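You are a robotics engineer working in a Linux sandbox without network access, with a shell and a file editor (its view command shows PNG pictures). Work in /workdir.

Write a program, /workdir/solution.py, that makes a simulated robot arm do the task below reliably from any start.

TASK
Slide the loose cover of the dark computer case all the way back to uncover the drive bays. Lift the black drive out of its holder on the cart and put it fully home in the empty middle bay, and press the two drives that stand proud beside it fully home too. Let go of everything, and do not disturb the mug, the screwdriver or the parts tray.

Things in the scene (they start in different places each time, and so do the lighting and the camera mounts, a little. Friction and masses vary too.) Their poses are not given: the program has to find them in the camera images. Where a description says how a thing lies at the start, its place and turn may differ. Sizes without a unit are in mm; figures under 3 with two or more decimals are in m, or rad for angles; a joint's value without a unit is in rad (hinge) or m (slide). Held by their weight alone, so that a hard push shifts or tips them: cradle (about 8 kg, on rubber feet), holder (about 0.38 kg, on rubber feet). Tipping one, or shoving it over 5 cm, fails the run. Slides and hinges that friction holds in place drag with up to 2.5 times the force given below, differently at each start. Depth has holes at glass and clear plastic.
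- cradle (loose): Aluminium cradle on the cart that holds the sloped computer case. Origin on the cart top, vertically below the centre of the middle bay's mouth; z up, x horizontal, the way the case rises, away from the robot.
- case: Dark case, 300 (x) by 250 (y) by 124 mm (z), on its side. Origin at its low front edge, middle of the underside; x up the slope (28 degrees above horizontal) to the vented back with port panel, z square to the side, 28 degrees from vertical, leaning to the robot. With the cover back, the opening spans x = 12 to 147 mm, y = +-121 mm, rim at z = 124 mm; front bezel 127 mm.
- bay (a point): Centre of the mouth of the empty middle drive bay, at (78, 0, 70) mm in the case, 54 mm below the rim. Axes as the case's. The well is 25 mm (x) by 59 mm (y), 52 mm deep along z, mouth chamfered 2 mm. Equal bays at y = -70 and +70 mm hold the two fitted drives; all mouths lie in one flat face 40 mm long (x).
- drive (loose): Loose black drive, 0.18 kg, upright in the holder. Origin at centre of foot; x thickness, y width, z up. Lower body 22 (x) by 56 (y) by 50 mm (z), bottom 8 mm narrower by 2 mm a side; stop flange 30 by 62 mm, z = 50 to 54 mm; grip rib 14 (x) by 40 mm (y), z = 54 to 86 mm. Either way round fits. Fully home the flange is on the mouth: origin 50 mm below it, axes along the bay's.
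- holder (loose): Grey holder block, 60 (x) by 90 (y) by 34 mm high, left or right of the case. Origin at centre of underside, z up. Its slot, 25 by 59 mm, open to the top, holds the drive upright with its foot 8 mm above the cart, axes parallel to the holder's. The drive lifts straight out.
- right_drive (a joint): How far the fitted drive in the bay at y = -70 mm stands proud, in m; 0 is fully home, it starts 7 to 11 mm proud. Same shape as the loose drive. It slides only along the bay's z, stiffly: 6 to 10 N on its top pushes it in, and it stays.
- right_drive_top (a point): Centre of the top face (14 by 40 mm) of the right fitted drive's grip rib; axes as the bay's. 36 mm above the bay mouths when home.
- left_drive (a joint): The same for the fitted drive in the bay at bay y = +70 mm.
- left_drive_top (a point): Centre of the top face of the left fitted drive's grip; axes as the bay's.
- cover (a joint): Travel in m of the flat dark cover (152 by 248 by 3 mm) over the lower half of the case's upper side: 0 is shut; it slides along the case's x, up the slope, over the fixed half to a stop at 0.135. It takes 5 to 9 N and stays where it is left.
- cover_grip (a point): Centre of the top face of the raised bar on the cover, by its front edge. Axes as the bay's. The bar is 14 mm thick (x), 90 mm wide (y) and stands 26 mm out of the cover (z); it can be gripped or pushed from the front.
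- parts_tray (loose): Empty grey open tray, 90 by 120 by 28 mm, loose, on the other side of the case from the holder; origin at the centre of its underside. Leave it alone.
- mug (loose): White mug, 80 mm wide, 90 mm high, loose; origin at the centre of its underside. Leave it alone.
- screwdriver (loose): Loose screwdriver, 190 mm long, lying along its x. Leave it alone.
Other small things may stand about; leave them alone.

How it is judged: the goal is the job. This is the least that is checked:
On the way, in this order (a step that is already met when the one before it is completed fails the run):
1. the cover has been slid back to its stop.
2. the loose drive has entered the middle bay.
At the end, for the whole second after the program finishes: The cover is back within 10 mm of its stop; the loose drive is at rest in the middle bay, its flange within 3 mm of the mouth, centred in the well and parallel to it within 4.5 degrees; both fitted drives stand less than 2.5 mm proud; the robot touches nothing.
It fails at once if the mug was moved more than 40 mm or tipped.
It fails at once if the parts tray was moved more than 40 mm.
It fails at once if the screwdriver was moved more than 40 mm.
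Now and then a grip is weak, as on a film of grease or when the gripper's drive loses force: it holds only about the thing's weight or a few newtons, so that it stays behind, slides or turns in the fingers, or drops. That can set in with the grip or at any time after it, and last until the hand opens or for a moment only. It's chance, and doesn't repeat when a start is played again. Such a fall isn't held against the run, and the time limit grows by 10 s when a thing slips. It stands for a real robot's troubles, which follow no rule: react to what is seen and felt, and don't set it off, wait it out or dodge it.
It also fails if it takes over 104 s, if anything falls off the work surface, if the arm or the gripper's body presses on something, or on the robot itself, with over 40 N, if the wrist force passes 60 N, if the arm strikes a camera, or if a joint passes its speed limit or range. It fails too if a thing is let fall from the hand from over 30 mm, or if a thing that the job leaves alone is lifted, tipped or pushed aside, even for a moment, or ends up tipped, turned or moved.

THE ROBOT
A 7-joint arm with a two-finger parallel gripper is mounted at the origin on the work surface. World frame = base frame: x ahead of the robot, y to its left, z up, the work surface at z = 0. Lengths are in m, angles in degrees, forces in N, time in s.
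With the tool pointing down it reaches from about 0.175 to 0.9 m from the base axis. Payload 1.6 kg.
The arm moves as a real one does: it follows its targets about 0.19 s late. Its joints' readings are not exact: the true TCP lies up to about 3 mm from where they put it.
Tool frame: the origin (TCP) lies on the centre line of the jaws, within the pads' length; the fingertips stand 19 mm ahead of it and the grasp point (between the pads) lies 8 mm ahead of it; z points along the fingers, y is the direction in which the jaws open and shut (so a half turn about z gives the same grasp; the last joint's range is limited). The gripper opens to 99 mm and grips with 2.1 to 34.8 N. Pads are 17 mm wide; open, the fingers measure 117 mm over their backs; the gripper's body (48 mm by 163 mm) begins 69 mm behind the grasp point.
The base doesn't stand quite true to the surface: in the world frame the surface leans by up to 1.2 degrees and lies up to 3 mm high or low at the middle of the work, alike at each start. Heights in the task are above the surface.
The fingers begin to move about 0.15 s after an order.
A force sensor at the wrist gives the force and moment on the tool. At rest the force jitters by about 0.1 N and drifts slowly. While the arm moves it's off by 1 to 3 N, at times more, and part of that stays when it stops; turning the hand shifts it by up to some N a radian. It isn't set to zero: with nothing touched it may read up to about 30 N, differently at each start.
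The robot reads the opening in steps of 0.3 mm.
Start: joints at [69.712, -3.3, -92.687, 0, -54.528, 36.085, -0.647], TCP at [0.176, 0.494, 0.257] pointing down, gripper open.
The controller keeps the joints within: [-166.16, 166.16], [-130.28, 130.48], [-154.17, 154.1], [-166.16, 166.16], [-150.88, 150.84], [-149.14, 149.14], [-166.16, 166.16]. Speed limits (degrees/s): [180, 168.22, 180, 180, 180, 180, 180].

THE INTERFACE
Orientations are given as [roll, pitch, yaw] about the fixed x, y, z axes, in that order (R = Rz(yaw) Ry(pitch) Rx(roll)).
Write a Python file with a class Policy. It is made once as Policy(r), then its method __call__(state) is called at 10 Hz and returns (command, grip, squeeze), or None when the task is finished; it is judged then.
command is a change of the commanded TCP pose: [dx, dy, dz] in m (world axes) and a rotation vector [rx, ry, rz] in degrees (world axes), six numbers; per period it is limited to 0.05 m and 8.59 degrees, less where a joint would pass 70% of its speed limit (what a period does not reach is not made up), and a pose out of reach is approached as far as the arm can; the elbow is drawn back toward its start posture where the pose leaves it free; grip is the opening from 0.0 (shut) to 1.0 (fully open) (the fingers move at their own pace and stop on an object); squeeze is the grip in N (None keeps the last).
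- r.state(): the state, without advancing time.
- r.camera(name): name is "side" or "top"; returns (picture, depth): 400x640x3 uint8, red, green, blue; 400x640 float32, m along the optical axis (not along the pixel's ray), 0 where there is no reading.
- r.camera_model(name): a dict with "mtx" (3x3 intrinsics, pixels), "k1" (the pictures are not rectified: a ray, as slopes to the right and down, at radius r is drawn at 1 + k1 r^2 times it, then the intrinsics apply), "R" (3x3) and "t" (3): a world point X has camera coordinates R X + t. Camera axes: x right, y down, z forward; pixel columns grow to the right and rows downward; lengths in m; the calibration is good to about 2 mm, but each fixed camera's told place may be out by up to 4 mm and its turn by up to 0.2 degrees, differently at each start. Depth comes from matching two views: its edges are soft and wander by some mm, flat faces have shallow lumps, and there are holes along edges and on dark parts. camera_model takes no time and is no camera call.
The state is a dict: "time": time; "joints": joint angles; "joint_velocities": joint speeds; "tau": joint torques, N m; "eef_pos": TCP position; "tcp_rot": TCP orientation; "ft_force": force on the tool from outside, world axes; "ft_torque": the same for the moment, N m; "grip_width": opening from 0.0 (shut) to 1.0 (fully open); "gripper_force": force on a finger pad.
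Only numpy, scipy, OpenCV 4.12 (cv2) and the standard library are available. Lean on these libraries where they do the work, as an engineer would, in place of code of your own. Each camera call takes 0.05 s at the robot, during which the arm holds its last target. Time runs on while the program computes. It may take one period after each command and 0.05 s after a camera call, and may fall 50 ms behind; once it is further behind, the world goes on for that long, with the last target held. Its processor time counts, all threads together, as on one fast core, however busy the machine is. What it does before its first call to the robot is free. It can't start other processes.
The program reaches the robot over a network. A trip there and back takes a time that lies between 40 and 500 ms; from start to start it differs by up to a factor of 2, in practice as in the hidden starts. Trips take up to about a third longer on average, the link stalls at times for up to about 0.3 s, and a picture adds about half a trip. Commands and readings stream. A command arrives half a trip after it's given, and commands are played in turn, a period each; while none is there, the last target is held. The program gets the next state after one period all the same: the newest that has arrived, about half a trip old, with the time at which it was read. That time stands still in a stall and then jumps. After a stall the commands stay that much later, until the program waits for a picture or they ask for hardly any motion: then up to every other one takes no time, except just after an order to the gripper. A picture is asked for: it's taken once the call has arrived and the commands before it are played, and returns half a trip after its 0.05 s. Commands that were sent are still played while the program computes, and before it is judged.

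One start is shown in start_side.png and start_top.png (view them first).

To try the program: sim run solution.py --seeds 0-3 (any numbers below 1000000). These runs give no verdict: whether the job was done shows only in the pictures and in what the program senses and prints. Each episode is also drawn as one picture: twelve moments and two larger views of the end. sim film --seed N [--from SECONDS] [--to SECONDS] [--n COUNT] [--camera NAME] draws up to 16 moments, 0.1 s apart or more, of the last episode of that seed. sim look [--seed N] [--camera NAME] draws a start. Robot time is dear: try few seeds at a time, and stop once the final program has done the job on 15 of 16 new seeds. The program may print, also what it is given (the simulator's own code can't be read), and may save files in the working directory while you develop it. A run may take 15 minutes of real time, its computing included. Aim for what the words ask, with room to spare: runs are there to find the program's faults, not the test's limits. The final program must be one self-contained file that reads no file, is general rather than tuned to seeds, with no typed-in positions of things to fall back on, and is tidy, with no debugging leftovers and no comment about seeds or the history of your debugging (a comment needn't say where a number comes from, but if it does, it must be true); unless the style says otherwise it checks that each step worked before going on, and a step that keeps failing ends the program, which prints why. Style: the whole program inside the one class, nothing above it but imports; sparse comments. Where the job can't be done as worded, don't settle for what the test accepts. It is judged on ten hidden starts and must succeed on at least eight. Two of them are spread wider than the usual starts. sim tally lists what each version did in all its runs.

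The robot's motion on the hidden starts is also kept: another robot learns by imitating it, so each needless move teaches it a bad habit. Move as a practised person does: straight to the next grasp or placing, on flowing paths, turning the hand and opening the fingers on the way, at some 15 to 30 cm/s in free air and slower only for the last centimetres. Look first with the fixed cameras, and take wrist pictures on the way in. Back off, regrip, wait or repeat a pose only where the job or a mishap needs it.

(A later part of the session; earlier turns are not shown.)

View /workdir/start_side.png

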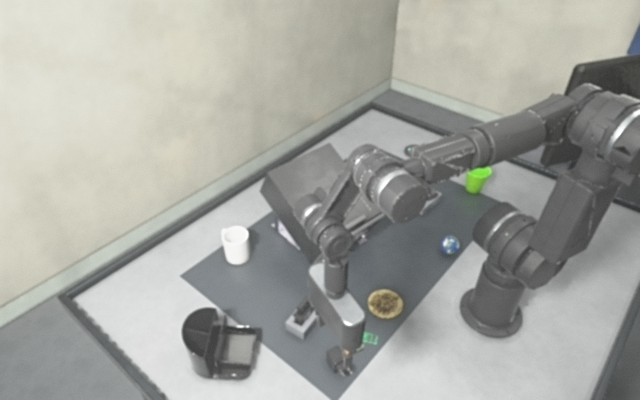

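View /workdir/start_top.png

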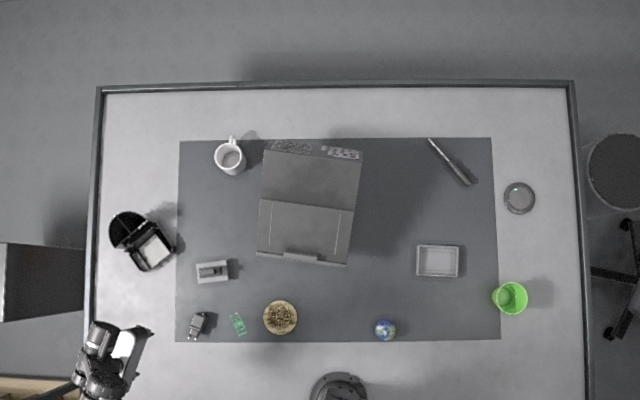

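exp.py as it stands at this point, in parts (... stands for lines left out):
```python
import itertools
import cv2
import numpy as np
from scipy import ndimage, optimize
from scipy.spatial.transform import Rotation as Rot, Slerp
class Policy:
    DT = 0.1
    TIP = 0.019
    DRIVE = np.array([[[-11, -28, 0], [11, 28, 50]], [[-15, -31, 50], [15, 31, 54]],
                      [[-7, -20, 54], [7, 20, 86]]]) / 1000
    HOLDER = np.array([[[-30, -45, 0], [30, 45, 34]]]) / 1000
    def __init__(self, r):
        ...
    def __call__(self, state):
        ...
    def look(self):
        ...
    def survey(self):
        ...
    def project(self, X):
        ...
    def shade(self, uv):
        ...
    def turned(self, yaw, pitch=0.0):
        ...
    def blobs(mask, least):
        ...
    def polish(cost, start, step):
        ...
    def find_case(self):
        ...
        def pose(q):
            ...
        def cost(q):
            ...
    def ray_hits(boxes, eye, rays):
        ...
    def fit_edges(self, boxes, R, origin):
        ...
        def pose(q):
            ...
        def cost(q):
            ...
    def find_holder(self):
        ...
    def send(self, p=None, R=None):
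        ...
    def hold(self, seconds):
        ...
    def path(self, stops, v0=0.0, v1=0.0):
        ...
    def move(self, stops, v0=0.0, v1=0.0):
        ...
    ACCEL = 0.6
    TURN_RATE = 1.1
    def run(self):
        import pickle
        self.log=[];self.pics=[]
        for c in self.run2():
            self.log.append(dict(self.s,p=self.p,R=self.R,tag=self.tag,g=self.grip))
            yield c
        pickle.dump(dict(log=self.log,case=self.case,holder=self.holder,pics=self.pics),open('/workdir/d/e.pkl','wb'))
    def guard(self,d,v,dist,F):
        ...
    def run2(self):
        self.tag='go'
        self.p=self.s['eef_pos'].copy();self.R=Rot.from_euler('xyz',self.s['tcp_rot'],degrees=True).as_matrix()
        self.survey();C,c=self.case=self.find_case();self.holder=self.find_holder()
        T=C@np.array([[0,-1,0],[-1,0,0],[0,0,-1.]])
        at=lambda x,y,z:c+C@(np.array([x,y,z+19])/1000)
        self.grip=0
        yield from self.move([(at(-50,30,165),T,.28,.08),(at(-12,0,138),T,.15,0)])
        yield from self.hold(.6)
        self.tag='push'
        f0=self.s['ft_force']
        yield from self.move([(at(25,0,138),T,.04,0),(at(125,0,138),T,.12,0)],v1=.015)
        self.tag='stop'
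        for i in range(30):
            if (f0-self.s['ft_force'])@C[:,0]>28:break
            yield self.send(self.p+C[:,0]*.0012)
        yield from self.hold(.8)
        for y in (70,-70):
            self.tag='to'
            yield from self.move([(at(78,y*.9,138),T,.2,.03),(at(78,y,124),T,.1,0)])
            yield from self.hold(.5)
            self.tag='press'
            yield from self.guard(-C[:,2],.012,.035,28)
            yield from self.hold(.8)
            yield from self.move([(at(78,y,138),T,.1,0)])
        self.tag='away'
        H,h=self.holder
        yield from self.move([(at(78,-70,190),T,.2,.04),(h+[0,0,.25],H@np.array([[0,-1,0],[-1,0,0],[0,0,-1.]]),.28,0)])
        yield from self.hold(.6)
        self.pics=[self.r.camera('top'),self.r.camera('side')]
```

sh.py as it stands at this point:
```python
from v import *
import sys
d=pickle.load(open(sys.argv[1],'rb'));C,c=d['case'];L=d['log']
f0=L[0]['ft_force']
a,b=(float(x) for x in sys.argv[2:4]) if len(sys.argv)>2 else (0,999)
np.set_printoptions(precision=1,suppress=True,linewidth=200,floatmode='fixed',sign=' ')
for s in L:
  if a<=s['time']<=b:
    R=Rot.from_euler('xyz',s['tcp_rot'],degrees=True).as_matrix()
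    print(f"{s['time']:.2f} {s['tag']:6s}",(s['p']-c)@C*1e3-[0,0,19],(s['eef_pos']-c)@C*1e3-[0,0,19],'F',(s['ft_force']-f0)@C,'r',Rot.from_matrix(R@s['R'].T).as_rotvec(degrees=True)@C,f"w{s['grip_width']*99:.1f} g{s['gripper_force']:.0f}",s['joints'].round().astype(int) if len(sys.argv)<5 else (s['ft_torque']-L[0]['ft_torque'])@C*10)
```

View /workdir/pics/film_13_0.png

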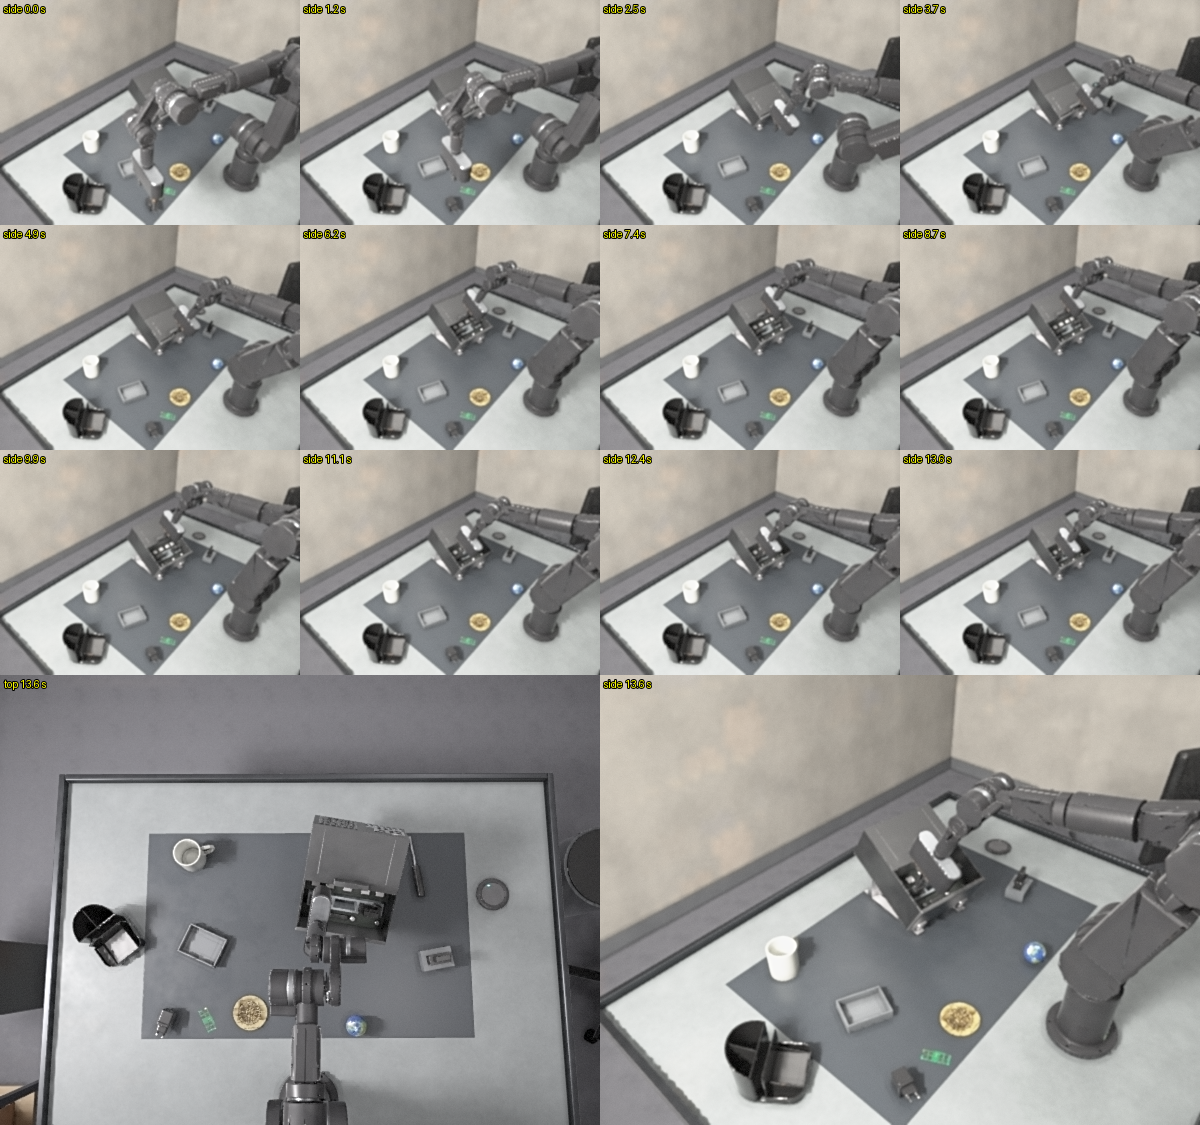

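```bash
cd /workdir; python3 - <<'E'
s=open('exp.txt').read()
s=s.replace("""        for c in self.run2():
            self.log.append(dict(self.s,p=self.p,R=self.R,tag=self.tag,g=self.grip))
""","""        f=open('/workdir/d/e.log','wb')
        for c in self.run2():
            pickle.dump(dict(self.s,p=self.p,R=self.R,tag=self.tag,g=self.grip,case=self.case),f);f.flush()
""").replace("-C[:,2],.012,.035,28","-C[:,2],.006,.035,22").replace("at(78,y,124)","at(78,y,121)").replace("range(30)","range(40)").replace(">28:break",">24:break").replace(".0012",".001")
open('exp.txt','w').write(s)
s=open('sh.py').read()
s=s.replace("d=pickle.load(open(sys.argv[1],'rb'));C,c=d['case'];L=d['log']","L=logs(sys.argv[1]);C,c=L[0]['case']")
open('sh.py','w').write(s)
E
cat >> v.py <<'E'
def logs(n):
    f=open(n,'rb');L=[]
    while 1:
        try:L.append(pickle.load(f))
        except Exception:return L
E
cat core.py mot.txt exp.txt > exp.py; sim run exp.py --seeds 0;python3 sh.py d/e.log
```

```text
seed 0: ran (26.68 s, 0.08 s of it while the program computed)
  peaks (forces smoothed over 0.04 s; joint_speed as a share of its limit): {'wrist_N': 45.68, 'joint_speed': 0.41}
seed 0 drawn, picture: /workdir/pics/film_14_0.png
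1 run
0.00 go     [-276.1  523.4  390.8] [-277.2  525.9  391.9] F [ 0.0  0.0  0.0] r [-0.0  0.1 -0.0] w99.1 g0 [ 70  -3 -93   0 -55  36  -1]
0.38 go     [-272.8  516.1  387.5] [-277.2  525.9  391.9] F [ 0.0 -0.1 -0.0] r [-0.0  0.2 -0.1] w99.1 g0 [ 70  -3 -93   0 -55  36  -1]
0.47 go     [-267.1  503.8  381.9] [-277.2  525.9  391.9] F [-0.0 -0.1 -0.1] r [-0.1  0.6 -0.2] w99.1 g0 [ 70  -3 -93   0 -55  36  -1]
0.59 go     [-259.3  486.7  374.0] [-277.1  525.7  392.0] F [-0.4  0.2  0.0] r [-0.1  1.2 -0.4] w99.1 g0 [ 70  -3 -93   0 -55  36  -1]
0.69 go     [-249.3  464.9  364.0] [-275.9  523.3  390.8] F [-0.7  0.6  0.4] r [-0.1  2.1 -0.6] w82.4 g0 [ 70  -4 -93   0 -55  36  -1]
0.78 go     [-238.7  441.7  353.4] [-273.5  517.9  388.0] F [-0.7  0.5  0.8] r [-0.3  3.0 -1.0] w61.0 g0 [ 69  -4 -94   0 -55  36  -1]
0.89 go     [-228.1  418.5  342.8] [-267.4  505.0  382.1] F [-0.8  0.1 -0.4] r [-0.4  3.9 -1.3] w30.0 g0 [ 68  -6 -96  -1 -55  35  -2]
0.97 go     [-217.4  395.4  332.2] [-261.2  492.1  376.3] F [-0.9  0.1  0.3] r [-0.5  4.8 -1.6] w8.7 g0 [ 67  -8 -97  -1 -56  34  -3]
1.09 go     [-206.8  372.2  321.6] [-250.5  469.5  366.3] F [-0.2  0.1  0.0] r [-0.6  5.4 -1.8] w0.7 g0 [  66  -10 -100   -2  -57   33   -5]
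1.18 go     [-196.2  349.1  311.0] [-241.8  450.9  358.2] F [ 0.1  0.0 -0.0] r [-0.6  6.1 -2.1] w0.3 g0 [  65  -13 -103   -3  -57   32   -7]
1.28 go     [-185.6  325.9  300.4] [-232.0  429.9  348.6] F [-0.7  0.2  0.6] r [-0.6  6.7 -2.3] w0.3 g0 [  63  -16 -105   -4  -58   31   -8]
1.38 go     [-175.0  302.7  289.8] [-222.6  409.3  339.1] F [-0.8  1.0 -0.6] r [-0.7  7.2 -2.5] w0.3 g0 [  62  -18 -108   -5  -59   30  -10]
1.48 go     [-164.4  279.6  279.2] [-211.3  384.5  327.8] F [ 0.2  0.4  0.3] r [-0.7  7.4 -2.5] w0.3 g0 [  60  -21 -111   -6  -60   29  -12]
1.58 go     [-153.8  256.4  268.6] [-200.7  361.5  317.3] F [-0.1  0.7  0.3] r [-0.7  7.6 -2.6] w0.3 g0 [  58  -24 -114   -8  -61   27  -15]
1.68 go     [-143.1  233.2  258.0] [-190.1  338.4  306.7] F [-0.4 -0.0 -0.0] r [-0.7  7.7 -2.6] w0.3 g0 [  56  -28 -116   -9  -62   26  -17]
1.77 go     [-132.5  210.1  247.4] [-180.4  317.2  297.0] F [-0.7  0.8 -0.1] r [-0.7  7.8 -2.7] w0.3 g0 [  55  -30 -119  -10  -62   25  -19]
1.89 go     [-121.9  186.9  236.8] [-168.1  290.3  284.6] F [ 0.7  0.4 -0.2] r [-0.6  7.5 -2.5] w0.3 g0 [  52  -34 -122  -12  -63   23  -23]
1.99 go     [-111.3  163.7  226.2] [-157.5  267.2  273.9] F [-0.1  0.4  0.0] r [-0.6  7.3 -2.5] w0.3 g0 [  49  -37 -124  -13  -64   21  -26]
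2.08 go     [-100.7  140.6  215.6] [-147.8  246.1  264.2] F [-0.4  0.0  0.1] r [-0.6  7.1 -2.4] w0.3 g0 [  47  -40 -127  -14  -64   19  -29]
2.19 go     [-90.1 117.4 205.0] [-136.3  221.2  252.6] F [-0.7  0.1  0.2] r [-0.5  6.6 -2.2] w0.3 g0 [  43  -43 -129  -15  -65   17  -33]
2.28 go     [-79.4  94.3 194.4] [-126.6  200.2  242.9] F [ 0.4  1.1  0.0] r [-0.4  6.3 -2.1] w0.3 g0 [  39  -45 -131  -15  -65   16  -37]
2.38 go     [-68.1  71.6 183.5] [-116.6  179.0  233.1] F [-0.7 -0.3  0.3] r [-0.3  5.7 -1.9] w0.3 g0 [  35  -48 -133  -15  -66   14  -42]
2.49 go     [-56.1  51.1 172.7] [-104.4  152.0  220.8] F [-1.1  0.0 -0.0] r [-0.2  4.7 -1.5] w0.3 g0 [  29  -50 -135  -14  -66   11  -48]
2.59 go     [-45.8  35.9 163.9] [-94.2 129.0 210.2] F [-0.8 -0.1  0.4] r [-0.2  4.0 -1.2] w0.3 g0 [  23  -51 -136  -13  -65    9  -54]
2.69 go     [-37.3  25.0 157.0] [-83.7 106.3 199.6] F [-0.7 -0.0  0.0] r [-0.0  3.0 -0.9] w0.3 g0 [  16  -52 -137  -11  -65    6  -61]
2.77 go     [-28.6  15.2 150.2] [-74.5  87.7 190.9] F [-0.4  0.6 -1.1] r [ 0.0  2.1 -0.6] w0.3 g0 [  11  -51 -138   -9  -64    5  -67]
2.89 go     [-19.8   6.6 143.6] [-61.5  63.3 178.8] F [ 0.2 -0.9  0.3] r [ 0.0  1.2 -0.4] w0.3 g0 [   3  -50 -138   -6  -62    3  -75]
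2.99 go     [-14.0   1.6 139.4] [-52.2  45.6 169.0] F [-0.2 -1.0 -0.1] r [-0.0  0.7 -0.3] w0.3 g0 [  -2  -48 -138   -3  -61    2  -81]
3.07 go     [-12.0  -0.0 138.0] [-45.5  35.0 162.9] F [-0.2  0.2  0.0] r [-0.0  0.5 -0.2] w0.3 g0 [  -5  -47 -137   -2  -59    2  -85]
3.19 go     [-12.0  -0.0 138.0] [-34.1  20.8 154.1] F [-0.1 -0.5  0.2] r [-0.0  0.2 -0.1] w0.3 g0 [  -9  -44 -136    0  -57    2  -89]
3.28 go     [-12.0  -0.0 138.0] [-26.3  12.3 148.1] F [ 0.0 -0.2 -0.2] r [-0.1  0.1 -0.1] w0.3 g0 [ -11  -42 -136    2  -56    2  -92]
3.38 go     [-12.0  -0.0 138.0] [-20.4   5.9 143.2] F [-0.3 -0.6 -0.3] r [-0.1  0.1 -0.1] w0.3 g0 [ -13  -40 -135    2  -55    2  -93]
3.49 go     [-12.0  -0.0 138.0] [-15.8   2.0 139.6] F [-0.3  0.2 -0.1] r [-0.0  0.2 -0.1] w0.3 g0 [ -14  -39 -134    3  -54    2  -95]
3.59 go     [-12.0  -0.0 138.0] [-13.6   1.1 138.9] F [-0.4  0.2 -0.1] r [ 0.0  0.1  0.0] w0.3 g0 [ -14  -38 -134    3  -54    2  -95]
3.69 go     [-12.0  -0.0 138.0] [-12.2   1.0 139.1] F [-0.3 -0.0 -0.1] r [ 0.1 -0.1  0.1] w0.3 g0 [ -14  -38 -134    3  -54    2  -95]
3.79 push   [ -9.5  -0.0 138.0] [-11.6   0.9 139.1] F [-0.3  0.0 -0.1] r [ 0.1 -0.1  0.1] w0.3 g0 [ -14  -38 -134    3  -53    2  -95]
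3.88 push   [ -5.7  -0.0 138.0] [-11.5   0.8 138.9] F [-0.3 -0.0 -0.1] r [ 0.1 -0.1  0.1] w0.3 g0 [ -14  -38 -134    3  -53    2  -95]
3.98 push   [ -1.9  -0.0 138.0] [-11.5   0.6 138.7] F [-0.4  0.0 -0.0] r [ 0.1 -0.1  0.0] w0.3 g0 [ -14  -38 -134    3  -53    2  -95]
4.09 push   [  1.9  -0.0 138.0] [-11.3   0.5 138.5] F [-0.5  0.2 -0.0] r [ 0.1 -0.0  0.0] w0.3 g0 [ -14  -38 -134    3  -53    2  -95]
4.18 push   [  5.8  -0.0 138.0] [ -9.8   0.4 138.5] F [-0.4 -0.1 -0.1] r [ 0.1 -0.0  0.0] w0.3 g0 [ -14  -38 -134    3  -53    3  -95]
4.29 push   [  9.6  -0.0 138.0] [ -6.4   0.2 138.5] F [-0.4  0.1 -0.0] r [ 0.1 -0.0 -0.0] w0.3 g0 [ -14  -37 -133    3  -53    3  -95]
4.38 push   [  13.4    0.0  138.0] [ -3.2   0.2 138.4] F [-0.8  0.1  0.0] r [ 0.1 -0.0 -0.1] w0.3 g0 [ -14  -37 -133    3  -52    3  -95]
4.49 push   [ 17.2  -0.0 138.0] [   0.6    0.3  138.2] F [-0.3  0.3 -0.1] r [ 0.1  0.0 -0.1] w0.3 g0 [ -14  -36 -133    3  -52    3  -95]
4.59 push   [ 21.0  -0.0 138.0] [   4.3    0.3  138.2] F [-0.3  0.1 -0.3] r [ 0.1  0.0 -0.0] w0.3 g0 [ -14  -36 -132    3  -52    3  -95]
4.68 push   [ 24.9  -0.0 138.0] [   7.9    0.4  138.3] F [-0.4 -0.4  0.2] r [ 0.1  0.0 -0.0] w0.3 g0 [ -14  -35 -132    3  -52    4  -95]
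4.79 push   [ 31.5  -0.0 138.0] [  10.5    0.4  138.2] F [-4.2 -0.5  3.8] r [ 0.1  0.2 -0.0] w0.3 g2 [ -14  -34 -131    3  -51    4  -95]
4.86 push   [  42.5    0.0  138.0] [  10.6    0.4  138.1] F [-8.6 -0.9 10.4] r [ 0.1  0.6  0.0] w0.3 g5 [ -14  -34 -131    3  -51    4  -95]
4.98 push   [ 54.0  -0.0 138.0] [  12.8    0.4  138.0] F [-10.7  -0.9  13.6] r [ 0.1  1.0  0.0] w0.3 g6 [ -14  -33 -130    3  -51    5  -95]
5.08 push   [ 65.4  -0.0 138.0] [  17.1    0.4  138.1] F [-11.0  -0.9  11.8] r [ 0.1  1.0  0.0] w0.3 g6 [ -14  -33 -130    3  -51    5  -95]
5.19 push   [  76.9    0.0  138.0] [  23.3    0.4  138.1] F [-11.5  -1.7  10.8] r [ 0.1  1.0  0.0] w0.3 g6 [ -14  -32 -129    3  -50    5  -95]
5.28 push   [ 88.4  -0.0 138.0] [  31.3    0.4  138.1] F [-11.2  -1.1  10.6] r [ 0.1  1.0  0.0] w0.3 g6 [ -13  -31 -128    3  -50    6  -95]
5.39 push   [ 99.8  -0.0 138.0] [  42.8    0.4  138.1] F [-11.7  -0.4  12.0] r [ 0.1  1.0  0.0] w0.3 g6 [ -13  -29 -126    3  -49    6  -94]
5.47 push   [111.3  -0.0 138.0] [  52.1    0.4  138.1] F [-11.3  -0.7  13.0] r [ 0.1  1.0  0.0] w0.3 g6 [ -13  -28 -125    3  -49    7  -94]
5.58 push   [120.8  -0.0 138.0] [  64.5    0.4  138.1] F [-11.4  -0.7  13.7] r [ 0.1  1.0  0.0] w0.3 g6 [ -13  -26 -123    3  -48    8  -94]
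5.69 push   [125.0  -0.0 138.0] [  76.9    0.4  138.1] F [-10.8  -0.6  13.8] r [ 0.1  1.0  0.0] w0.3 g6 [ -13  -24 -121    3  -48    8  -94]
5.78 stop   [126.0  -0.0 138.0] [  87.5    0.4  138.1] F [-10.8  -1.1  13.6] r [ 0.1  1.0  0.0] w0.3 g6 [ -13  -23 -120    3  -47    9  -94]
5.89 stop   [127.0  -0.0 138.0] [  99.8    0.4  138.1] F [-10.7  -1.1  14.3] r [ 0.1  1.0  0.0] w0.3 g6 [ -13  -21 -118    3  -46    9  -94]
5.99 stop   [128.0  -0.0 138.0] [ 109.6    0.4  138.0] F [-10.2   0.2  13.3] r [ 0.1  0.9  0.0] w0.3 g6 [ -13  -20 -117    3  -46   10  -94]
6.09 stop   [129.0  -0.0 138.0] [ 115.7    0.4  137.7] F [-10.3  -0.1  12.6] r [ 0.1  0.9  0.0] w0.3 g6 [ -13  -19 -116    3  -46   10  -94]
6.19 stop   [130.0  -0.0 138.0] [ 118.7    0.4  137.7] F [-10.4  -0.6  12.1] r [ 0.1  0.9  0.0] w0.3 g6 [ -13  -19 -115    3  -46   11  -94]
6.28 stop   [131.0  -0.0 138.0] [ 120.2    0.4  137.7] F [-10.8  -0.5  11.3] r [ 0.1  1.0  0.0] w0.3 g6 [ -13  -19 -115    3  -45   11  -94]
6.38 stop   [132.0  -0.0 138.0] [ 121.3    0.4  137.7] F [-10.5  -0.5  10.6] r [ 0.1  1.0  0.0] w0.3 g6 [ -13  -19 -115    3  -45   11  -94]
6.49 stop   [133.0  -0.0 138.0] [ 122.5    0.4  137.7] F [-10.7  -0.5  10.4] r [ 0.1  1.0  0.0] w0.3 g6 [ -13  -18 -115    3  -45   11  -94]
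6.58 stop   [134.0  -0.0 138.0] [ 123.4    0.4  137.7] F [-10.7  -0.5  10.5] r [ 0.1  1.0  0.0] w0.3 g6 [ -13  -18 -115    3  -45   11  -94]
6.68 stop   [135.0  -0.0 138.0] [ 124.5    0.4  137.7] F [-10.4  -0.4  10.4] r [ 0.1  1.0  0.0] w0.3 g6 [ -13  -18 -115    3  -45   11  -94]
6.79 stop   [136.0  -0.0 138.0] [ 125.6    0.4  137.7] F [-10.7  -0.5  10.4] r [ 0.1  1.0  0.0] w0.3 g6 [ -13  -18 -114    3  -45   11  -94]
6.88 stop   [137.0  -0.0 138.0] [ 126.5    0.4  137.7] F [-10.6  -0.3  10.5] r [ 0.1  1.0  0.0] w0.3 g6 [ -13  -18 -114    3  -45   11  -94]
6.99 stop   [138.0  -0.0 138.0] [ 127.6    0.4  137.7] F [-10.6  -0.4  10.5] r [ 0.1  1.0  0.0] w0.3 g6 [ -13  -18 -114    3  -45   11  -94]
7.08 stop   [139.0  -0.0 138.0] [ 128.5    0.4  137.7] F [-10.6  -0.4  10.4] r [ 0.1  1.0  0.0] w0.3 g6 [ -13  -18 -114    3  -45   11  -94]
7.17 stop   [140.0  -0.0 138.0] [ 129.3    0.4  137.7] F [-10.5  -0.2  10.8] r [ 0.1  1.0  0.0] w0.3 g6 [ -13  -18 -114    3  -45   11  -94]
7.28 stop   [141.0  -0.0 138.0] [ 130.4    0.4  137.7] F [-10.6  -0.4  10.2] r [ 0.1  1.0  0.0] w0.3 g6 [ -13  -18 -114    2  -45   11  -94]
7.38 stop   [142.0  -0.0 138.0] [ 131.5    0.4  137.8] F [-10.5  -0.5  10.4] r [ 0.1  1.0  0.0] w0.3 g6 [ -13  -17 -114    2  -45   12  -94]
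7.48 stop   [143.0  -0.0 138.0] [ 132.5    0.4  137.8] F [-10.5  -0.4  10.2] r [ 0.1  1.0  0.0] w0.3 g6 [ -13  -17 -113    2  -45   12  -94]
7.59 stop   [144.0  -0.0 138.0] [ 133.6    0.4  137.8] F [-10.5  -0.3  10.2] r [ 0.1  1.0  0.0] w0.3 g6 [ -13  -17 -113    2  -45   12  -94]
7.69 stop   [145.0  -0.0 138.0] [ 134.6    0.4  137.8] F [-10.5  -0.2  10.4] r [ 0.1  1.0  0.0] w0.3 g6 [ -13  -17 -113    2  -45   12  -94]
7.79 stop   [146.0  -0.0 138.0] [ 135.6    0.4  137.8] F [-10.5  -0.1  10.2] r [ 0.1  1.0  0.0] w0.3 g6 [ -13  -17 -113    2  -45   12  -94]
7.88 stop   [147.0  -0.0 138.0] [ 136.5    0.4  137.8] F [-10.4  -0.4  10.6] r [ 0.1  1.0  0.0] w0.3 g6 [ -13  -17 -113    2  -44   12  -94]
7.99 stop   [148.0  -0.0 138.0] [ 137.6    0.4  137.8] F [-10.7  -0.6  10.5] r [ 0.1  1.0  0.0] w0.3 g6 [ -13  -17 -113    2  -44   12  -94]
8.07 stop   [149.0  -0.0 138.0] [ 138.5    0.4  137.8] F [-10.5  -0.1  10.4] r [ 0.1  1.0  0.0] w0.3 g6 [ -13  -17 -113    2  -44   12  -93]
8.19 stop   [150.0  -0.0 138.0] [ 139.6    0.4  137.8] F [-10.5  -0.3  10.5] r [ 0.1  1.0  0.0] w0.3 g6 [ -13  -16 -112    2  -44   12  -93]
8.28 stop   [151.0  -0.0 138.0] [ 140.6    0.4  137.8] F [-10.6  -0.4  10.5] r [ 0.1  1.0  0.0] w0.3 g6 [ -13  -16 -112    2  -44   12  -93]
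8.39 stop   [152.0  -0.0 138.0] [ 141.2    0.4  137.7] F [-12.0  -0.7  12.5] r [ 0.1  1.0  0.0] w0.3 g6 [ -13  -16 -112    2  -44   12  -93]
8.49 stop   [153.0  -0.0 138.0] [ 141.3    0.5  137.7] F [-14.1  -0.6  14.8] r [ 0.1  1.2  0.0] w0.3 g8 [ -13  -16 -112    2  -44   13  -93]
8.59 stop   [154.0  -0.0 138.0] [ 141.3    0.5  137.7] F [-15.9  -0.6  16.8] r [ 0.1  1.3  0.0] w0.3 g8 [ -13  -16 -112    2  -44   13  -93]
8.69 stop   [155.0  -0.0 138.0] [ 141.4    0.5  137.7] F [-17.5  -0.7  18.7] r [ 0.1  1.5  0.0] w0.3 g9 [ -13  -16 -112    2  -44   13  -93]
8.78 stop   [156.0  -0.0 138.0] [ 141.4    0.5  137.7] F [-18.7  -0.6  20.3] r [ 0.1  1.6  0.0] w0.3 g10 [ -13  -16 -112    2  -44   13  -93]
8.87 stop   [157.0  -0.0 138.0] [ 141.5    0.5  137.7] F [-20.3  -0.7  21.9] r [ 0.1  1.7  0.0] w0.3 g11 [ -13  -16 -112    2  -44   13  -93]
8.99 stop   [158.0  -0.0 138.0] [ 141.5    0.5  137.7] F [-22.0  -0.9  24.4] r [ 0.1  1.9  0.0] w0.3 g12 [ -13  -15 -111    2  -44   13  -93]
9.07 stop   [159.0  -0.0 138.0] [ 141.6    0.5  137.6] F [-23.4  -1.1  25.9] r [ 0.1  2.0  0.0] w0.3 g13 [ -13  -15 -111    2  -44   13  -93]
9.18 stop   [159.0  -0.0 138.0] [ 141.6    0.5  137.6] F [-25.0  -1.1  27.8] r [ 0.1  2.2  0.0] w0.3 g14 [ -13  -15 -111    2  -44   13  -93]
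9.29 stop   [159.0  -0.0 138.0] [ 141.7    0.5  137.6] F [-26.6  -1.1  29.6] r [ 0.1  2.4  0.0] w0.3 g15 [ -13  -15 -111    2  -44   14  -93]
9.38 stop   [159.0  -0.0 138.0] [ 141.7    0.5  137.6] F [-27.7  -1.0  31.2] r [ 0.1  2.5  0.0] w0.3 g15 [ -13  -15 -111    2  -44   14  -93]
9.45 stop   [159.0  -0.0 138.0] [ 141.8    0.5  137.6] F [-28.9  -1.1  32.5] r [ 0.1  2.6  0.0] w0.3 g16 [ -13  -15 -111    2  -45   14  -93]
9.59 stop   [159.0  -0.0 138.0] [ 141.8    0.5  137.6] F [-29.6  -1.2  33.6] r [ 0.1  2.7  0.0] w0.3 g16 [ -13  -15 -111    2  -45   14  -93]
9.68 stop   [159.0  -0.0 138.0] [ 141.8    0.5  137.6] F [-29.7  -1.2  33.5] r [ 0.1  2.7  0.0] w0.3 g16 [ -13  -15 -111    2  -45   14  -93]
9.78 stop   [159.0  -0.0 138.0] [ 141.8    0.5  137.6] F [-29.7  -1.3  33.2] r [ 0.1  2.7  0.0] w0.3 g16 [ -13  -15 -111    2  -45   14  -93]
9.88 stop   [159.0  -0.0 138.0] [ 141.8    0.5  137.6] F [-29.6  -1.2  33.1] r [ 0.1  2.7  0.0] w0.3 g16 [ -13  -15 -111    2  -45   14  -93]
9.99 to     [ 156.9    1.6  138.0] [ 141.8    0.5  137.6] F [-29.4  -1.2  33.1] r [ 0.1  2.7  0.0] w0.3 g16 [ -13  -15 -111    2  -45   14  -93]
10.07 to     [ 150.8    6.4  138.0] [ 141.8    0.5  137.6] F [-29.4  -1.3  33.2] r [ 0.1  2.7  0.0] w0.3 g16 [ -13  -15 -111    2  -45   14  -93]
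10.19 to     [ 140.5   14.4  138.0] [ 141.8    0.5  137.6] F [-29.1  -1.2  33.0] r [ 0.1  2.7  0.0] w0.3 g16 [ -13  -15 -111    2  -45   14  -93]
10.28 to     [ 126.5   25.3  138.0] [ 141.8    0.5  137.6] F [-29.1  -1.5  32.9] r [ 0.1  2.7  0.0] w0.3 g16 [ -13  -15 -111    2  -45   14  -93]
10.39 to     [ 111.8   36.7  138.0] [ 141.8    0.6  137.6] F [-26.9  -4.8  31.0] r [ 0.0  2.6  0.0] w0.3 g15 [ -12  -15 -111    2  -45   14  -93]
10.47 to     [  97.2   48.1  137.8] [ 141.6    0.9  137.6] F [-22.1 -11.8  26.4] r [-0.2  2.3  0.0] w0.3 g12 [ -12  -15 -111    2  -44   14  -93]
10.59 to     [  85.9   58.1  135.0] [ 141.0    5.5  136.9] F [-6.1 -6.8  1.3] r [-0.4  1.1 -0.0] w0.3 g3 [ -11  -16 -112    1  -44   12  -92]
10.67 to     [  80.1   64.9  129.5] [ 139.6   14.3  137.1] F [ 1.8 -0.2  0.3] r [-0.0  0.1 -0.2] w0.3 g0 [ -10  -17 -113    1  -44   12  -91]
10.78 to     [  78.1   68.9  123.4] [ 127.6   26.3  138.2] F [-0.3 -0.8  0.7] r [ 0.0 -0.1 -0.1] w0.3 g0 [  -9  -19 -115    0  -44   11  -89]
< truncated lines 111-142 >
...F [-2.3 -0.2 10.9] r [ 0.1  0.1  0.0] w0.3 g5 [  -1  -21 -122   -4  -43    7  -80]
14.08 press  [  78.0   70.0  104.8] [  78.4   70.7  109.1] F [-2.3 -0.1 10.8] r [ 0.1  0.1  0.0] w0.3 g5 [  -1  -21 -122   -4  -43    7  -80]
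14.19 press  [  78.0   70.0  104.2] [  78.4   70.7  108.4] F [-2.3 -0.3 10.7] r [ 0.1  0.1  0.0] w0.3 g5 [  -1  -21 -122   -4  -43    7  -80]
14.29 press  [  78.0   70.0  103.6] [  78.4   70.7  107.8] F [-2.3 -0.1 10.7] r [ 0.1  0.1  0.0] w0.3 g5 [  -1  -21 -122   -4  -43    7  -80]
14.39 press  [  78.0   70.0  103.0] [  78.4   70.7  107.2] F [-2.3 -0.4 10.6] r [ 0.1  0.1  0.0] w0.3 g5 [  -1  -21 -122   -4  -43    7  -80]
14.49 press  [  78.0   70.0  102.4] [  78.4   70.7  106.6] F [-2.2 -0.3 10.6] r [ 0.1  0.1  0.0] w0.3 g5 [  -1  -20 -122   -4  -43    7  -80]
14.59 press  [  78.0   70.0  101.8] [  78.4   70.7  106.0] F [-2.3 -0.3 10.5] r [ 0.1  0.1  0.0] w0.3 g5 [  -1  -20 -122   -4  -43    7  -80]
14.69 press  [  78.0   70.0  101.2] [  78.4   70.7  105.4] F [-2.3 -0.3 10.5] r [ 0.1  0.1  0.0] w0.3 g5 [  -1  -20 -122   -4  -43    7  -80]
14.79 press  [  78.0   70.0  100.6] [  78.4   70.7  105.1] F [-3.4 -0.2 21.7] r [ 0.1  0.1  0.0] w0.3 g11 [  -1  -20 -122   -4  -43    7  -79]
14.89 press  [  78.0   70.0  100.6] [  78.5   70.7  105.0] F [-4.4 -0.2 26.2] r [ 0.1  0.1  0.0] w0.3 g13 [  -1  -20 -122   -4  -43    7  -79]
14.99 press  [  78.0   70.0  100.6] [  78.5   70.8  104.9] F [-5.6 -0.0 31.7] r [ 0.1  0.1  0.0] w0.3 g16 [  -1  -20 -122   -4  -43    7  -79]
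15.07 press  [  78.0   70.0  100.6] [  78.5   70.8  104.8] F [-6.5  0.1 35.9] r [ 0.0  0.1  0.0] w0.3 g18 [  -1  -20 -122   -4  -43    7  -79]
15.19 press  [  78.0   70.0  100.6] [  78.6   70.8  104.7] F [-7.7  0.3 42.1] r [ 0.0  0.2  0.0] w0.3 g21 [  -1  -20 -122   -4  -43    7  -79]
15.28 press  [  78.0   70.0  100.6] [  78.6   70.8  104.7] F [-8.2  0.2 44.0] r [ 0.0  0.2  0.0] w0.3 g22 [  -1  -20 -122   -4  -43    7  -79]
15.39 press  [  78.0   70.0  100.6] [  78.6   70.8  104.7] F [-8.5  0.2 44.7] r [ 0.0  0.2  0.0] w0.3 g22 [  -1  -20 -122   -4  -43    7  -79]
15.49 press  [  78.0   70.0  100.6] [  78.6   70.8  104.7] F [-8.6  0.2 44.8] r [ 0.0  0.2  0.0] w0.3 g22 [  -1  -20 -122   -4  -43    7  -79]
15.58 press  [  78.0   70.0  100.6] [  78.6   70.8  104.7] F [-8.6  0.2 44.8] r [ 0.0  0.2  0.0] w0.3 g22 [  -1  -20 -122   -4  -43    7  -79]
15.69 press  [  78.0   70.0  103.0] [  78.6   70.8  104.7] F [-8.7  0.1 44.8] r [ 0.0  0.2  0.0] w0.3 g22 [  -1  -20 -122   -4  -43    7  -79]
15.78 press  [  78.0   70.0  110.3] [  78.6   70.8  104.7] F [-8.5  0.2 44.8] r [ 0.0  0.2  0.0] w0.3 g22 [  -1  -20 -122   -4  -43    7  -79]
15.89 press  [  78.0   70.0  119.3] [  78.6   70.8  104.7] F [-8.6  0.1 44.8] r [ 0.0  0.2  0.0] w0.3 g22 [  -1  -20 -122   -4  -43    7  -79]
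15.97 press  [  78.0   70.0  128.3] [  78.6   70.8  104.7] F [-8.5  0.2 44.6] r [ 0.0  0.2  0.0] w0.3 g22 [  -1  -20 -122   -4  -43    7  -79]
16.07 press  [  78.0   70.0  135.6] [  78.6   70.8  104.9] F [-7.1  0.1 28.1] r [ 0.0  0.2  0.0] w0.3 g14 [  -1  -20 -122   -4  -43    7  -79]
16.18 press  [  78.0   70.0  138.0] [  78.6   70.7  106.1] F [ 0.2  0.0 -0.2] r [ 0.1  0.0  0.0] w0.3 g0 [  -1  -20 -122   -4  -43    7  -79]
16.29 to     [  78.0   67.0  138.0] [  77.5   70.0  111.9] F [-0.1 -0.4 -0.4] r [ 0.0  0.1 -0.0] w0.3 g0 [  -1  -21 -122   -4  -43    7  -79]
16.37 to     [  78.0   58.2  138.0] [  77.4   69.7  118.2] F [-0.3 -0.6 -0.2] r [-0.0  0.1 -0.0] w0.3 g0 [  -1  -22 -122   -4  -44    8  -80]
16.48 to     [  78.0   43.4  138.0] [  78.7   69.9  128.6] F [-0.1  0.1 -0.2] r [ 0.0 -0.1 -0.0] w0.3 g0 [  -1  -23 -122   -4  -45    8  -80]
16.58 to     [  78.0   24.0  138.0] [  79.5   70.1  134.9] F [-0.3  0.0  0.2] r [ 0.1 -0.2  0.0] w0.3 g0 [  -1  -24 -122   -4  -45    9  -80]
16.69 to     [  78.0    4.1  138.0] [  79.1   69.4  137.5] F [-0.7  0.7  0.2] r [ 0.1 -0.1  0.1] w0.3 g0 [  -1  -25 -122   -4  -45    9  -80]
16.78 to     [ 78.0 -15.7 138.0] [  78.9   65.0  138.0] F [-0.3  0.6  0.1] r [ 0.1 -0.1  0.2] w0.3 g0 [  -2  -25 -122   -4  -46    9  -81]
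16.88 to     [ 78.0 -35.6 138.0] [  78.2   55.1  137.8] F [ 0.4  0.4 -0.2] r [ 0.1  0.1  0.2] w0.3 g0 [  -4  -25 -122   -3  -46    9  -83]
16.99 to     [ 78.0 -52.8 135.4] [  78.1   39.0  137.8] F [ 0.0  0.1 -0.1] r [ 0.1  0.1  0.1] w0.3 g0 [  -6  -25 -122   -1  -46    9  -86]
17.06 to     [ 78.0 -63.2 130.1] [  78.2   27.2  137.9] F [ 0.3 -0.3  0.1] r [ 0.1  0.1  0.1] w0.3 g0 [  -8  -25 -122    0  -46    9  -89]
17.18 to     [ 78.0 -68.7 123.7] [  78.5    4.9  138.0] F [ 0.0  0.3  0.4] r [ 0.1  0.1  0.0] w0.3 g0 [ -12  -25 -122    2  -46    9  -93]
17.27 to     [ 78.0 -70.0 121.0] [ 77.9 -14.6 137.8] F [ 0.2 -0.1  0.0] r [ 0.1  0.1  0.0] w0.3 g0 [ -16  -25 -122    4  -46    9  -97]
17.38 to     [ 78.0 -70.0 121.0] [ 77.7 -34.8 136.9] F [-0.4 -0.6 -0.3] r [ 0.0  0.1 -0.1] w0.3 g0 [ -19  -25 -122    6  -46    9 -101]
17.49 to     [ 78.0 -70.0 121.0] [ 78.0 -51.1 133.7] F [-0.2 -0.1 -0.4] r [ 0.0  0.1 -0.1] w0.3 g0 [ -22  -24 -122    8  -45    9 -104]
17.58 to     [ 78.0 -70.0 121.0] [ 77.4 -60.4 129.2] F [-0.4 -0.0 -0.3] r [ 0.0  0.1 -0.1] w0.3 g0 [ -23  -23 -122    9  -45    9 -106]
17.69 to     [ 78.0 -70.0 121.0] [ 76.8 -66.1 124.0] F [-0.6 -0.0 -0.0] r [ 0.1  0.2 -0.1] w0.3 g0 [ -24  -22 -122    9  -45    9 -107]
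17.79 to     [ 78.0 -70.0 121.0] [ 76.9 -68.0 121.8] F [-0.3  0.1  0.0] r [ 0.1  0.2 -0.0] w0.3 g0 [ -24  -22 -122    9  -44    9 -108]
17.88 press  [ 78.0 -70.0 120.4] [ 77.7 -68.5 121.6] F [-0.3  0.3 -0.1] r [ 0.1  0.1  0.0] w0.3 g0 [ -24  -22 -122    9  -44    9 -108]
17.99 press  [ 78.0 -70.0 119.8] [ 78.4 -68.9 121.8] F [-0.2  0.2  0.1] r [ 0.1 -0.0  0.1] w0.3 g0 [ -24  -22 -122   10  -44    9 -108]
18.09 press  [ 78.0 -70.0 119.2] [ 78.6 -69.1 121.8] F [-0.1  0.1  0.2] r [ 0.1 -0.0  0.1] w0.3 g0 [ -24  -22 -122   10  -44    9 -108]
18.17 press  [ 78.0 -70.0 118.6] [ 78.6 -69.2 121.7] F [-0.1  0.3 -0.0] r [ 0.1 -0.0  0.0] w0.3 g0 [ -24  -22 -122   10  -44    9 -108]
18.29 press  [ 78.0 -70.0 118.0] [ 78.5 -69.4 121.3] F [-0.0  0.1  0.0] r [ 0.1 -0.0  0.0] w0.3 g0 [ -24  -22 -122   10  -44    9 -108]
18.38 press  [ 78.0 -70.0 117.4] [ 78.4 -69.5 120.8] F [-0.1  0.1  0.2] r [ 0.1 -0.0  0.0] w0.3 g0 [ -24  -22 -122   10  -44    9 -108]
18.48 press  [ 78.0 -70.0 116.8] [ 78.3 -69.6 120.1] F [-0.1 -0.1 -0.0] r [ 0.1 -0.0  0.0] w0.3 g0 [ -24  -22 -122   10  -44    9 -108]
18.57 press  [ 78.0 -70.0 116.2] [ 78.3 -69.7 119.6] F [-0.0  0.0  0.3] r [ 0.1 -0.0 -0.0] w0.3 g0 [ -24  -21 -122   10  -44    9 -108]
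18.68 press  [ 78.0 -70.0 115.6] [ 78.4 -69.8 119.0] F [-0.3  0.1  0.2] r [ 0.0 -0.0 -0.0] w0.3 g0 [ -24  -21 -122   10  -44    9 -108]
18.79 press  [ 78.0 -70.0 115.0] [ 78.4 -70.0 118.4] F [-0.1  0.1  0.1] r [ 0.0 -0.0 -0.0] w0.3 g0 [ -24  -21 -122   10  -44    9 -108]
18.89 press  [ 78.0 -70.0 114.4] [ 78.4 -70.1 117.8] F [-0.0  0.0 -0.0] r [ 0.0 -0.0 -0.0] w0.3 g0 [ -24  -21 -122   10  -44    9 -108]
18.98 press  [ 78.0 -70.0 113.8] [ 78.5 -70.0 117.3] F [-0.1 -0.1 -0.1] r [ 0.0 -0.0 -0.0] w0.3 g0 [ -24  -21 -122   10  -44    8 -108]
19.07 press  [ 78.0 -70.0 113.2] [ 78.5 -69.9 116.7] F [-0.4 -0.5  2.3] r [ 0.0 -0.0 -0.0] w0.3 g1 [ -24  -21 -122   10  -44    8 -108]
19.18 press  [ 78.0 -70.0 112.6] [ 78.5 -69.9 116.3] F [-1.0 -1.0  5.1] r [ 0.0 -0.0 -0.0] w0.3 g2 [ -24  -21 -122   10  -44    8 -108]
19.28 press  [ 78.0 -70.0 112.0] [ 78.5 -69.9 115.7] F [-1.4 -1.1  5.0] r [ 0.0 -0.0 -0.0] w0.3 g2 [ -24  -21 -122   10  -44    8 -108]
19.38 press  [ 78.0 -70.0 111.4] [ 78.5 -69.9 115.0] F [-1.6 -1.3  4.9] r [ 0.0 -0.0  0.0] w0.3 g2 [ -24  -21 -122   10  -44    8 -108]
19.48 press  [ 78.0 -70.0 110.8] [ 78.6 -69.9 114.4] F [-1.6 -1.5  4.8] r [ 0.0 -0.0  0.0] w0.3 g2 [ -24  -21 -122   10  -44    8 -108]
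19.57 press  [ 78.0 -70.0 110.2] [ 78.6 -69.8 113.8] F [-1.1 -1.3  4.8] r [ 0.0 -0.0  0.0] w0.3 g2 [ -24  -21 -122   10  -44    8 -108]
19.69 press  [ 78.0 -70.0 109.6] [ 78.5 -69.8 113.0] F [-1.0 -1.4  5.0] r [ 0.0 -0.0  0.0] w0.3 g2 [ -24  -21 -122   10  -43    8 -108]
19.78 press  [ 78.0 -70.0 109.0] [ 78.5 -69.8 112.4] F [-0.9 -1.5  5.0] r [ 0.0 -0.0  0.0] w0.3 g2 [ -24  -21 -122   10  -43    8 -108]
19.89 press  [ 78.0 -70.0 108.4] [ 78.5 -69.8 111.8] F [-1.0 -1.9  5.1] r [ 0.0 -0.0  0.0] w0.3 g2 [ -24  -20 -122   10  -43    8 -108]
19.98 press  [ 78.0 -70.0 107.8] [ 78.5 -69.8 111.2] F [-0.9 -2.1  5.1] r [ 0.0 -0.0  0.0] w0.3 g2 [ -24  -20 -122   10  -43    8 -108]
20.09 press  [ 78.0 -70.0 107.2] [ 78.5 -69.8 110.5] F [-0.7 -2.1  4.9] r [ 0.0 -0.0  0.0] w0.3 g2 [ -24  -20 -122   10  -43    8 -108]
20.19 press  [ 78.0 -70.0 106.6] [ 78.5 -69.8 109.9] F [-0.6 -2.3  5.1] r [ 0.0 -0.0  0.0] w0.3 g2 [ -24  -20 -122   10  -43    8 -108]
20.27 press  [ 78.0 -70.0 106.0] [ 78.5 -69.8 109.4] F [-0.6 -2.6  4.9] r [ 0.0 -0.0  0.0] w0.3 g2 [ -24  -20 -122   10  -43    8 -108]
20.38 press  [ 78.0 -70.0 105.4] [ 78.5 -69.8 108.8] F [-0.5 -2.8  4.9] r [ 0.0 -0.0  0.0] w0.3 g2 [ -24  -20 -122   10  -43    8 -108]
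20.48 press  [ 78.0 -70.0 104.8] [ 78.5 -69.8 108.2] F [-0.4 -2.8  4.9] r [ 0.0 -0.0  0.0] w0.3 g2 [ -24  -20 -122   10  -43    8 -108]
20.58 press  [ 78.0 -70.0 104.2] [ 78.5 -69.8 107.6] F [-0.2 -2.9  4.8] r [ 0.0 -0.0  0.0] w0.3 g2 [ -24  -20 -122   10  -43    8 -108]
20.69 press  [ 78.0 -70.0 103.6] [ 78.5 -69.8 106.9] F [-0.1 -3.1  4.7] r [ 0.0 -0.0  0.0] w0.3 g2 [ -24  -20 -122   10  -43    8 -108]
20.79 press  [ 78.0 -70.0 103.0] [ 78.5 -69.8 106.3] F [-0.2 -3.3  4.9] r [ 0.0 -0.0  0.0] w0.3 g2 [ -24  -20 -122   10  -43    8 -108]
20.89 press  [ 78.0 -70.0 102.4] [ 78.5 -69.8 105.7] F [-0.1 -3.5  4.9] r [ 0.0 -0.0  0.0] w0.3 g2 [ -24  -20 -122   10  -43    8 -108]
20.98 press  [ 78.0 -70.0 101.8] [ 78.5 -69.8 105.4] F [-1.0 -3.4 15.4] r [ 0.0 -0.0  0.0] w0.3 g8 [ -24  -20 -122   10  -43    8 -108]
21.08 press  [ 78.0 -70.0 101.2] [ 78.6 -69.8 105.3] F [-2.3 -3.7 19.8] r [ 0.0 -0.0  0.0] w0.3 g10 [ -24  -20 -122   10  -43    8 -108]
21.18 press  [ 78.0 -70.0 101.2] [ 78.6 -69.8 105.2] F [-3.8 -3.5 25.9] r [ 0.0  0.0  0.0] w0.3 g13 [ -24  -20 -122   10  -43    8 -108]
21.29 press  [ 78.0 -70.0 101.2] [ 78.7 -69.8 105.1] F [-5.0 -3.7 31.7] r [ 0.1  0.0  0.0] w0.3 g16 [ -24  -19 -122   10  -43    8 -108]
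21.39 press  [ 78.0 -70.0 101.2] [ 78.7 -69.8 105.0] F [-6.1 -3.9 37.4] r [ 0.1  0.1  0.0] w0.3 g19 [ -24  -19 -121   10  -43    8 -108]
21.48 press  [ 78.0 -70.0 101.2] [ 78.8 -69.8 104.9] F [-7.1 -4.0 41.5] r [ 0.1  0.1  0.0] w0.3 g21 [ -24  -19 -121   10  -43    8 -108]
21.59 press  [ 78.0 -70.0 101.2] [ 78.8 -69.8 104.9] F [-7.8 -3.9 44.0] r [ 0.1  0.1  0.0] w0.3 g22 [ -24  -19 -121   10  -43    8 -108]
21.68 press  [ 78.0 -70.0 101.2] [ 78.8 -69.8 104.8] F [-8.0 -3.8 44.5] r [ 0.1  0.1  0.0] w0.3 g22 [ -24  -19 -121   10  -43    8 -108]
21.79 press  [ 78.0 -70.0 101.2] [ 78.8 -69.8 104.8] F [-8.0 -3.8 44.7] r [ 0.1  0.1  0.0] w0.3 g22 [ -24  -19 -121   10  -43    8 -108]
21.86 press  [ 78.0 -70.0 101.2] [ 78.8 -69.8 104.8] F [-8.0 -3.9 44.8] r [ 0.1  0.1  0.0] w0.3 g22 [ -24  -19 -121   10  -43    8 -108]
21.98 press  [ 78.0 -70.0 103.6] [ 78.8 -69.8 104.8] F [-8.0 -3.8 44.9] r [ 0.1  0.1  0.0] w0.3 g22 [ -24  -19 -121   10  -43    8 -108]
22.07 press  [ 78.0 -70.0 110.7] [ 78.8 -69.8 104.8] F [-8.1 -3.8 44.9] r [ 0.1  0.1  0.0] w0.3 g22 [ -24  -19 -121   10  -43    8 -108]
22.15 press  [ 78.0 -70.0 119.6] [ 78.8 -69.8 104.8] F [-8.2 -3.8 44.9] r [ 0.1  0.1  0.0] w0.3 g22 [ -24  -19 -121   10  -43    8 -108]
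22.15 press  [ 78.0 -70.0 128.5] [ 78.8 -69.8 104.8] F [-8.2 -3.8 44.9] r [ 0.1  0.1  0.0] w0.3 g22 [ -24  -19 -121   10  -43    8 -108]
22.37 press  [ 78.0 -70.0 135.6] [ 78.8 -69.8 105.0] F [-7.5 -3.7 33.6] r [ 0.1  0.1  0.0] w0.3 g17 [ -24  -19 -121   10  -43    8 -108]
22.49 press  [ 78.0 -70.0 138.0] [ 78.7 -69.8 105.2] F [-4.9 -4.4 23.5] r [ 0.1  0.1  0.0] w0.3 g12 [ -24  -19 -121   10  -43    8 -108]
22.58 away   [ 78.0 -70.0 140.8] [ 78.5 -69.4 105.8] F [ 0.2  0.5 -0.1] r [ 0.1  0.0  0.0] w0.3 g0 [ -24  -20 -122   10  -43    8 -108]
22.66 away   [ 78.0 -70.0 149.1] [ 77.0 -68.1 108.1] F [-0.6  0.0 -0.2] r [ 0.2  0.2 -0.0] w0.3 g0 [ -24  -20 -122   10  -43    8 -108]
22.79 away   [ 77.8 -71.2 162.9] [ 76.8 -67.9 118.1] F [-0.3  0.2 -0.4] r [ 0.2  0.2 -0.0] w0.3 g0 [ -24  -21 -122   10  -44    9 -108]
22.88 away   [ 77.1 -76.7 176.8] [ 78.0 -68.5 126.5] F [-0.0  0.6  0.0] r [ 0.2  0.0  0.0] w0.3 g0 [ -24  -22 -122   10  -45    9 -108]
22.98 away   [ 75.9 -86.2 186.4] [ 79.2 -69.2 133.7] F [-0.7 -0.1  0.4] r [-0.0 -0.8 -0.5] w0.3 g0 [ -25  -23 -121   10  -45    9 -108]
23.09 away   [  74.1 -100.4  192.5] [ 78.9 -69.4 137.9] F [-0.2 -0.1  0.0] r [-0.3 -2.4 -1.6] w0.3 g0 [ -25  -24 -121   10  -46   10 -108]
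23.19 away   [  71.5 -120.7  195.1] [ 77.5 -69.3 141.8] F [-1.0  0.1 -0.3] r [-0.7 -4.6 -3.4] w0.3 g0 [ -25  -24 -121    9  -46   10 -108]
23.28 away   [  68.2 -146.2  197.7] [ 76.8 -69.7 149.0] F [-0.5 -0.1 -0.4] r [-1.4 -8.0 -5.9] w0.3 g0 [ -25  -25 -121    9  -47   10 -108]
23.38 away   [  64.8 -172.8  200.4] [ 77.3 -72.0 160.2] F [-0.1  0.4 -0.1] r [ -2.2 -12.2  -8.8] w0.3 g0 [ -26  -26 -121   10  -47   11 -109]
23.49 away   [  61.4 -199.4  203.1] [ 78.1 -78.1 175.8] F [-0.4  1.1  0.3] r [ -2.9 -16.5 -11.6] w0.3 g0 [ -27  -28 -120   10  -49   12 -110]
23.59 away   [  58.0 -225.9  205.7] [ 77.4 -87.6 186.1] F [ 0.7  0.9  0.0] r [ -3.5 -19.8 -13.9] w0.3 g0 [ -29  -28 -119   11  -49   14 -112]
23.68 away   [  54.8 -250.5  208.2] [  76.0 -100.5  192.5] F [-1.7  0.4  1.2] r [ -3.9 -21.8 -15.2] w0.3 g0 [ -31  -27 -118   11  -50   15 -115]
23.77 away   [  52.4 -269.7  210.1] [  74.0 -116.0  196.3] F [-0.4  1.2  1.1] r [ -4.0 -21.9 -15.3] w0.3 g0 [ -33  -25 -116   11  -50   17 -118]
23.88 away   [  50.6 -283.4  211.5] [  71.0 -140.3  199.6] F [-0.1  0.3  0.2] r [ -3.7 -19.7 -13.7] w0.3 g0 [ -35  -22 -112   11  -51   20 -123]
23.97 away   [  49.6 -291.6  212.4] [  68.0 -163.5  201.8] F [ 0.2 -0.3 -0.3] r [ -3.2 -16.7 -11.7] w0.3 g0 [ -37  -18 -109   10  -51   23 -127]
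24.06 away   [  49.2 -294.4  212.6] [  64.9 -187.5  203.8] F [-1.3  0.4 -0.3] r [ -2.6 -13.2  -9.2] w0.3 g0 [ -39  -14 -105    8  -51   26 -131]
24.06 away   [  49.2 -294.4  212.6] [  64.9 -187.5  203.8] F [-1.3  0.4 -0.3] r [ -2.6 -13.2  -9.2] w0.3 g0 [ -39  -14 -105    8  -51   26 -131]
24.06 away   [  49.2 -294.4  212.6] [  64.9 -187.5  203.8] F [-1.3  0.4 -0.3] r [ -2.6 -13.2  -9.2] w0.3 g0 [ -39  -14 -105    8  -51   26 -131]
24.38 away   [  49.2 -294.4  212.6] [  54.7 -263.4  209.5] F [-1.0 -0.4  0.2] r [-0.6 -2.9 -2.1] w0.3 g0 [ -43   -3  -94    3  -52   35 -141]
24.49 away   [  49.2 -294.4  212.6] [  52.1 -278.7  211.1] F [-0.7 -0.8  0.3] r [-0.3 -1.3 -1.1] w0.3 g0 [ -43   -1  -92    2  -52   36 -143]
24.58 away   [  49.2 -294.4  212.6] [  50.5 -286.6  212.2] F [-0.2 -0.3  0.6] r [-0.1 -0.6 -0.6] w0.3 g0 [ -44    0  -91    1  -52   37 -144]
24.66 away   [  49.2 -294.4  212.6] [  49.9 -290.1  212.9] F [-0.6  0.1  0.5] r [-0.0 -0.3 -0.3] w0.3 g0 [ -44    0  -91    1  -52   37 -144]
```

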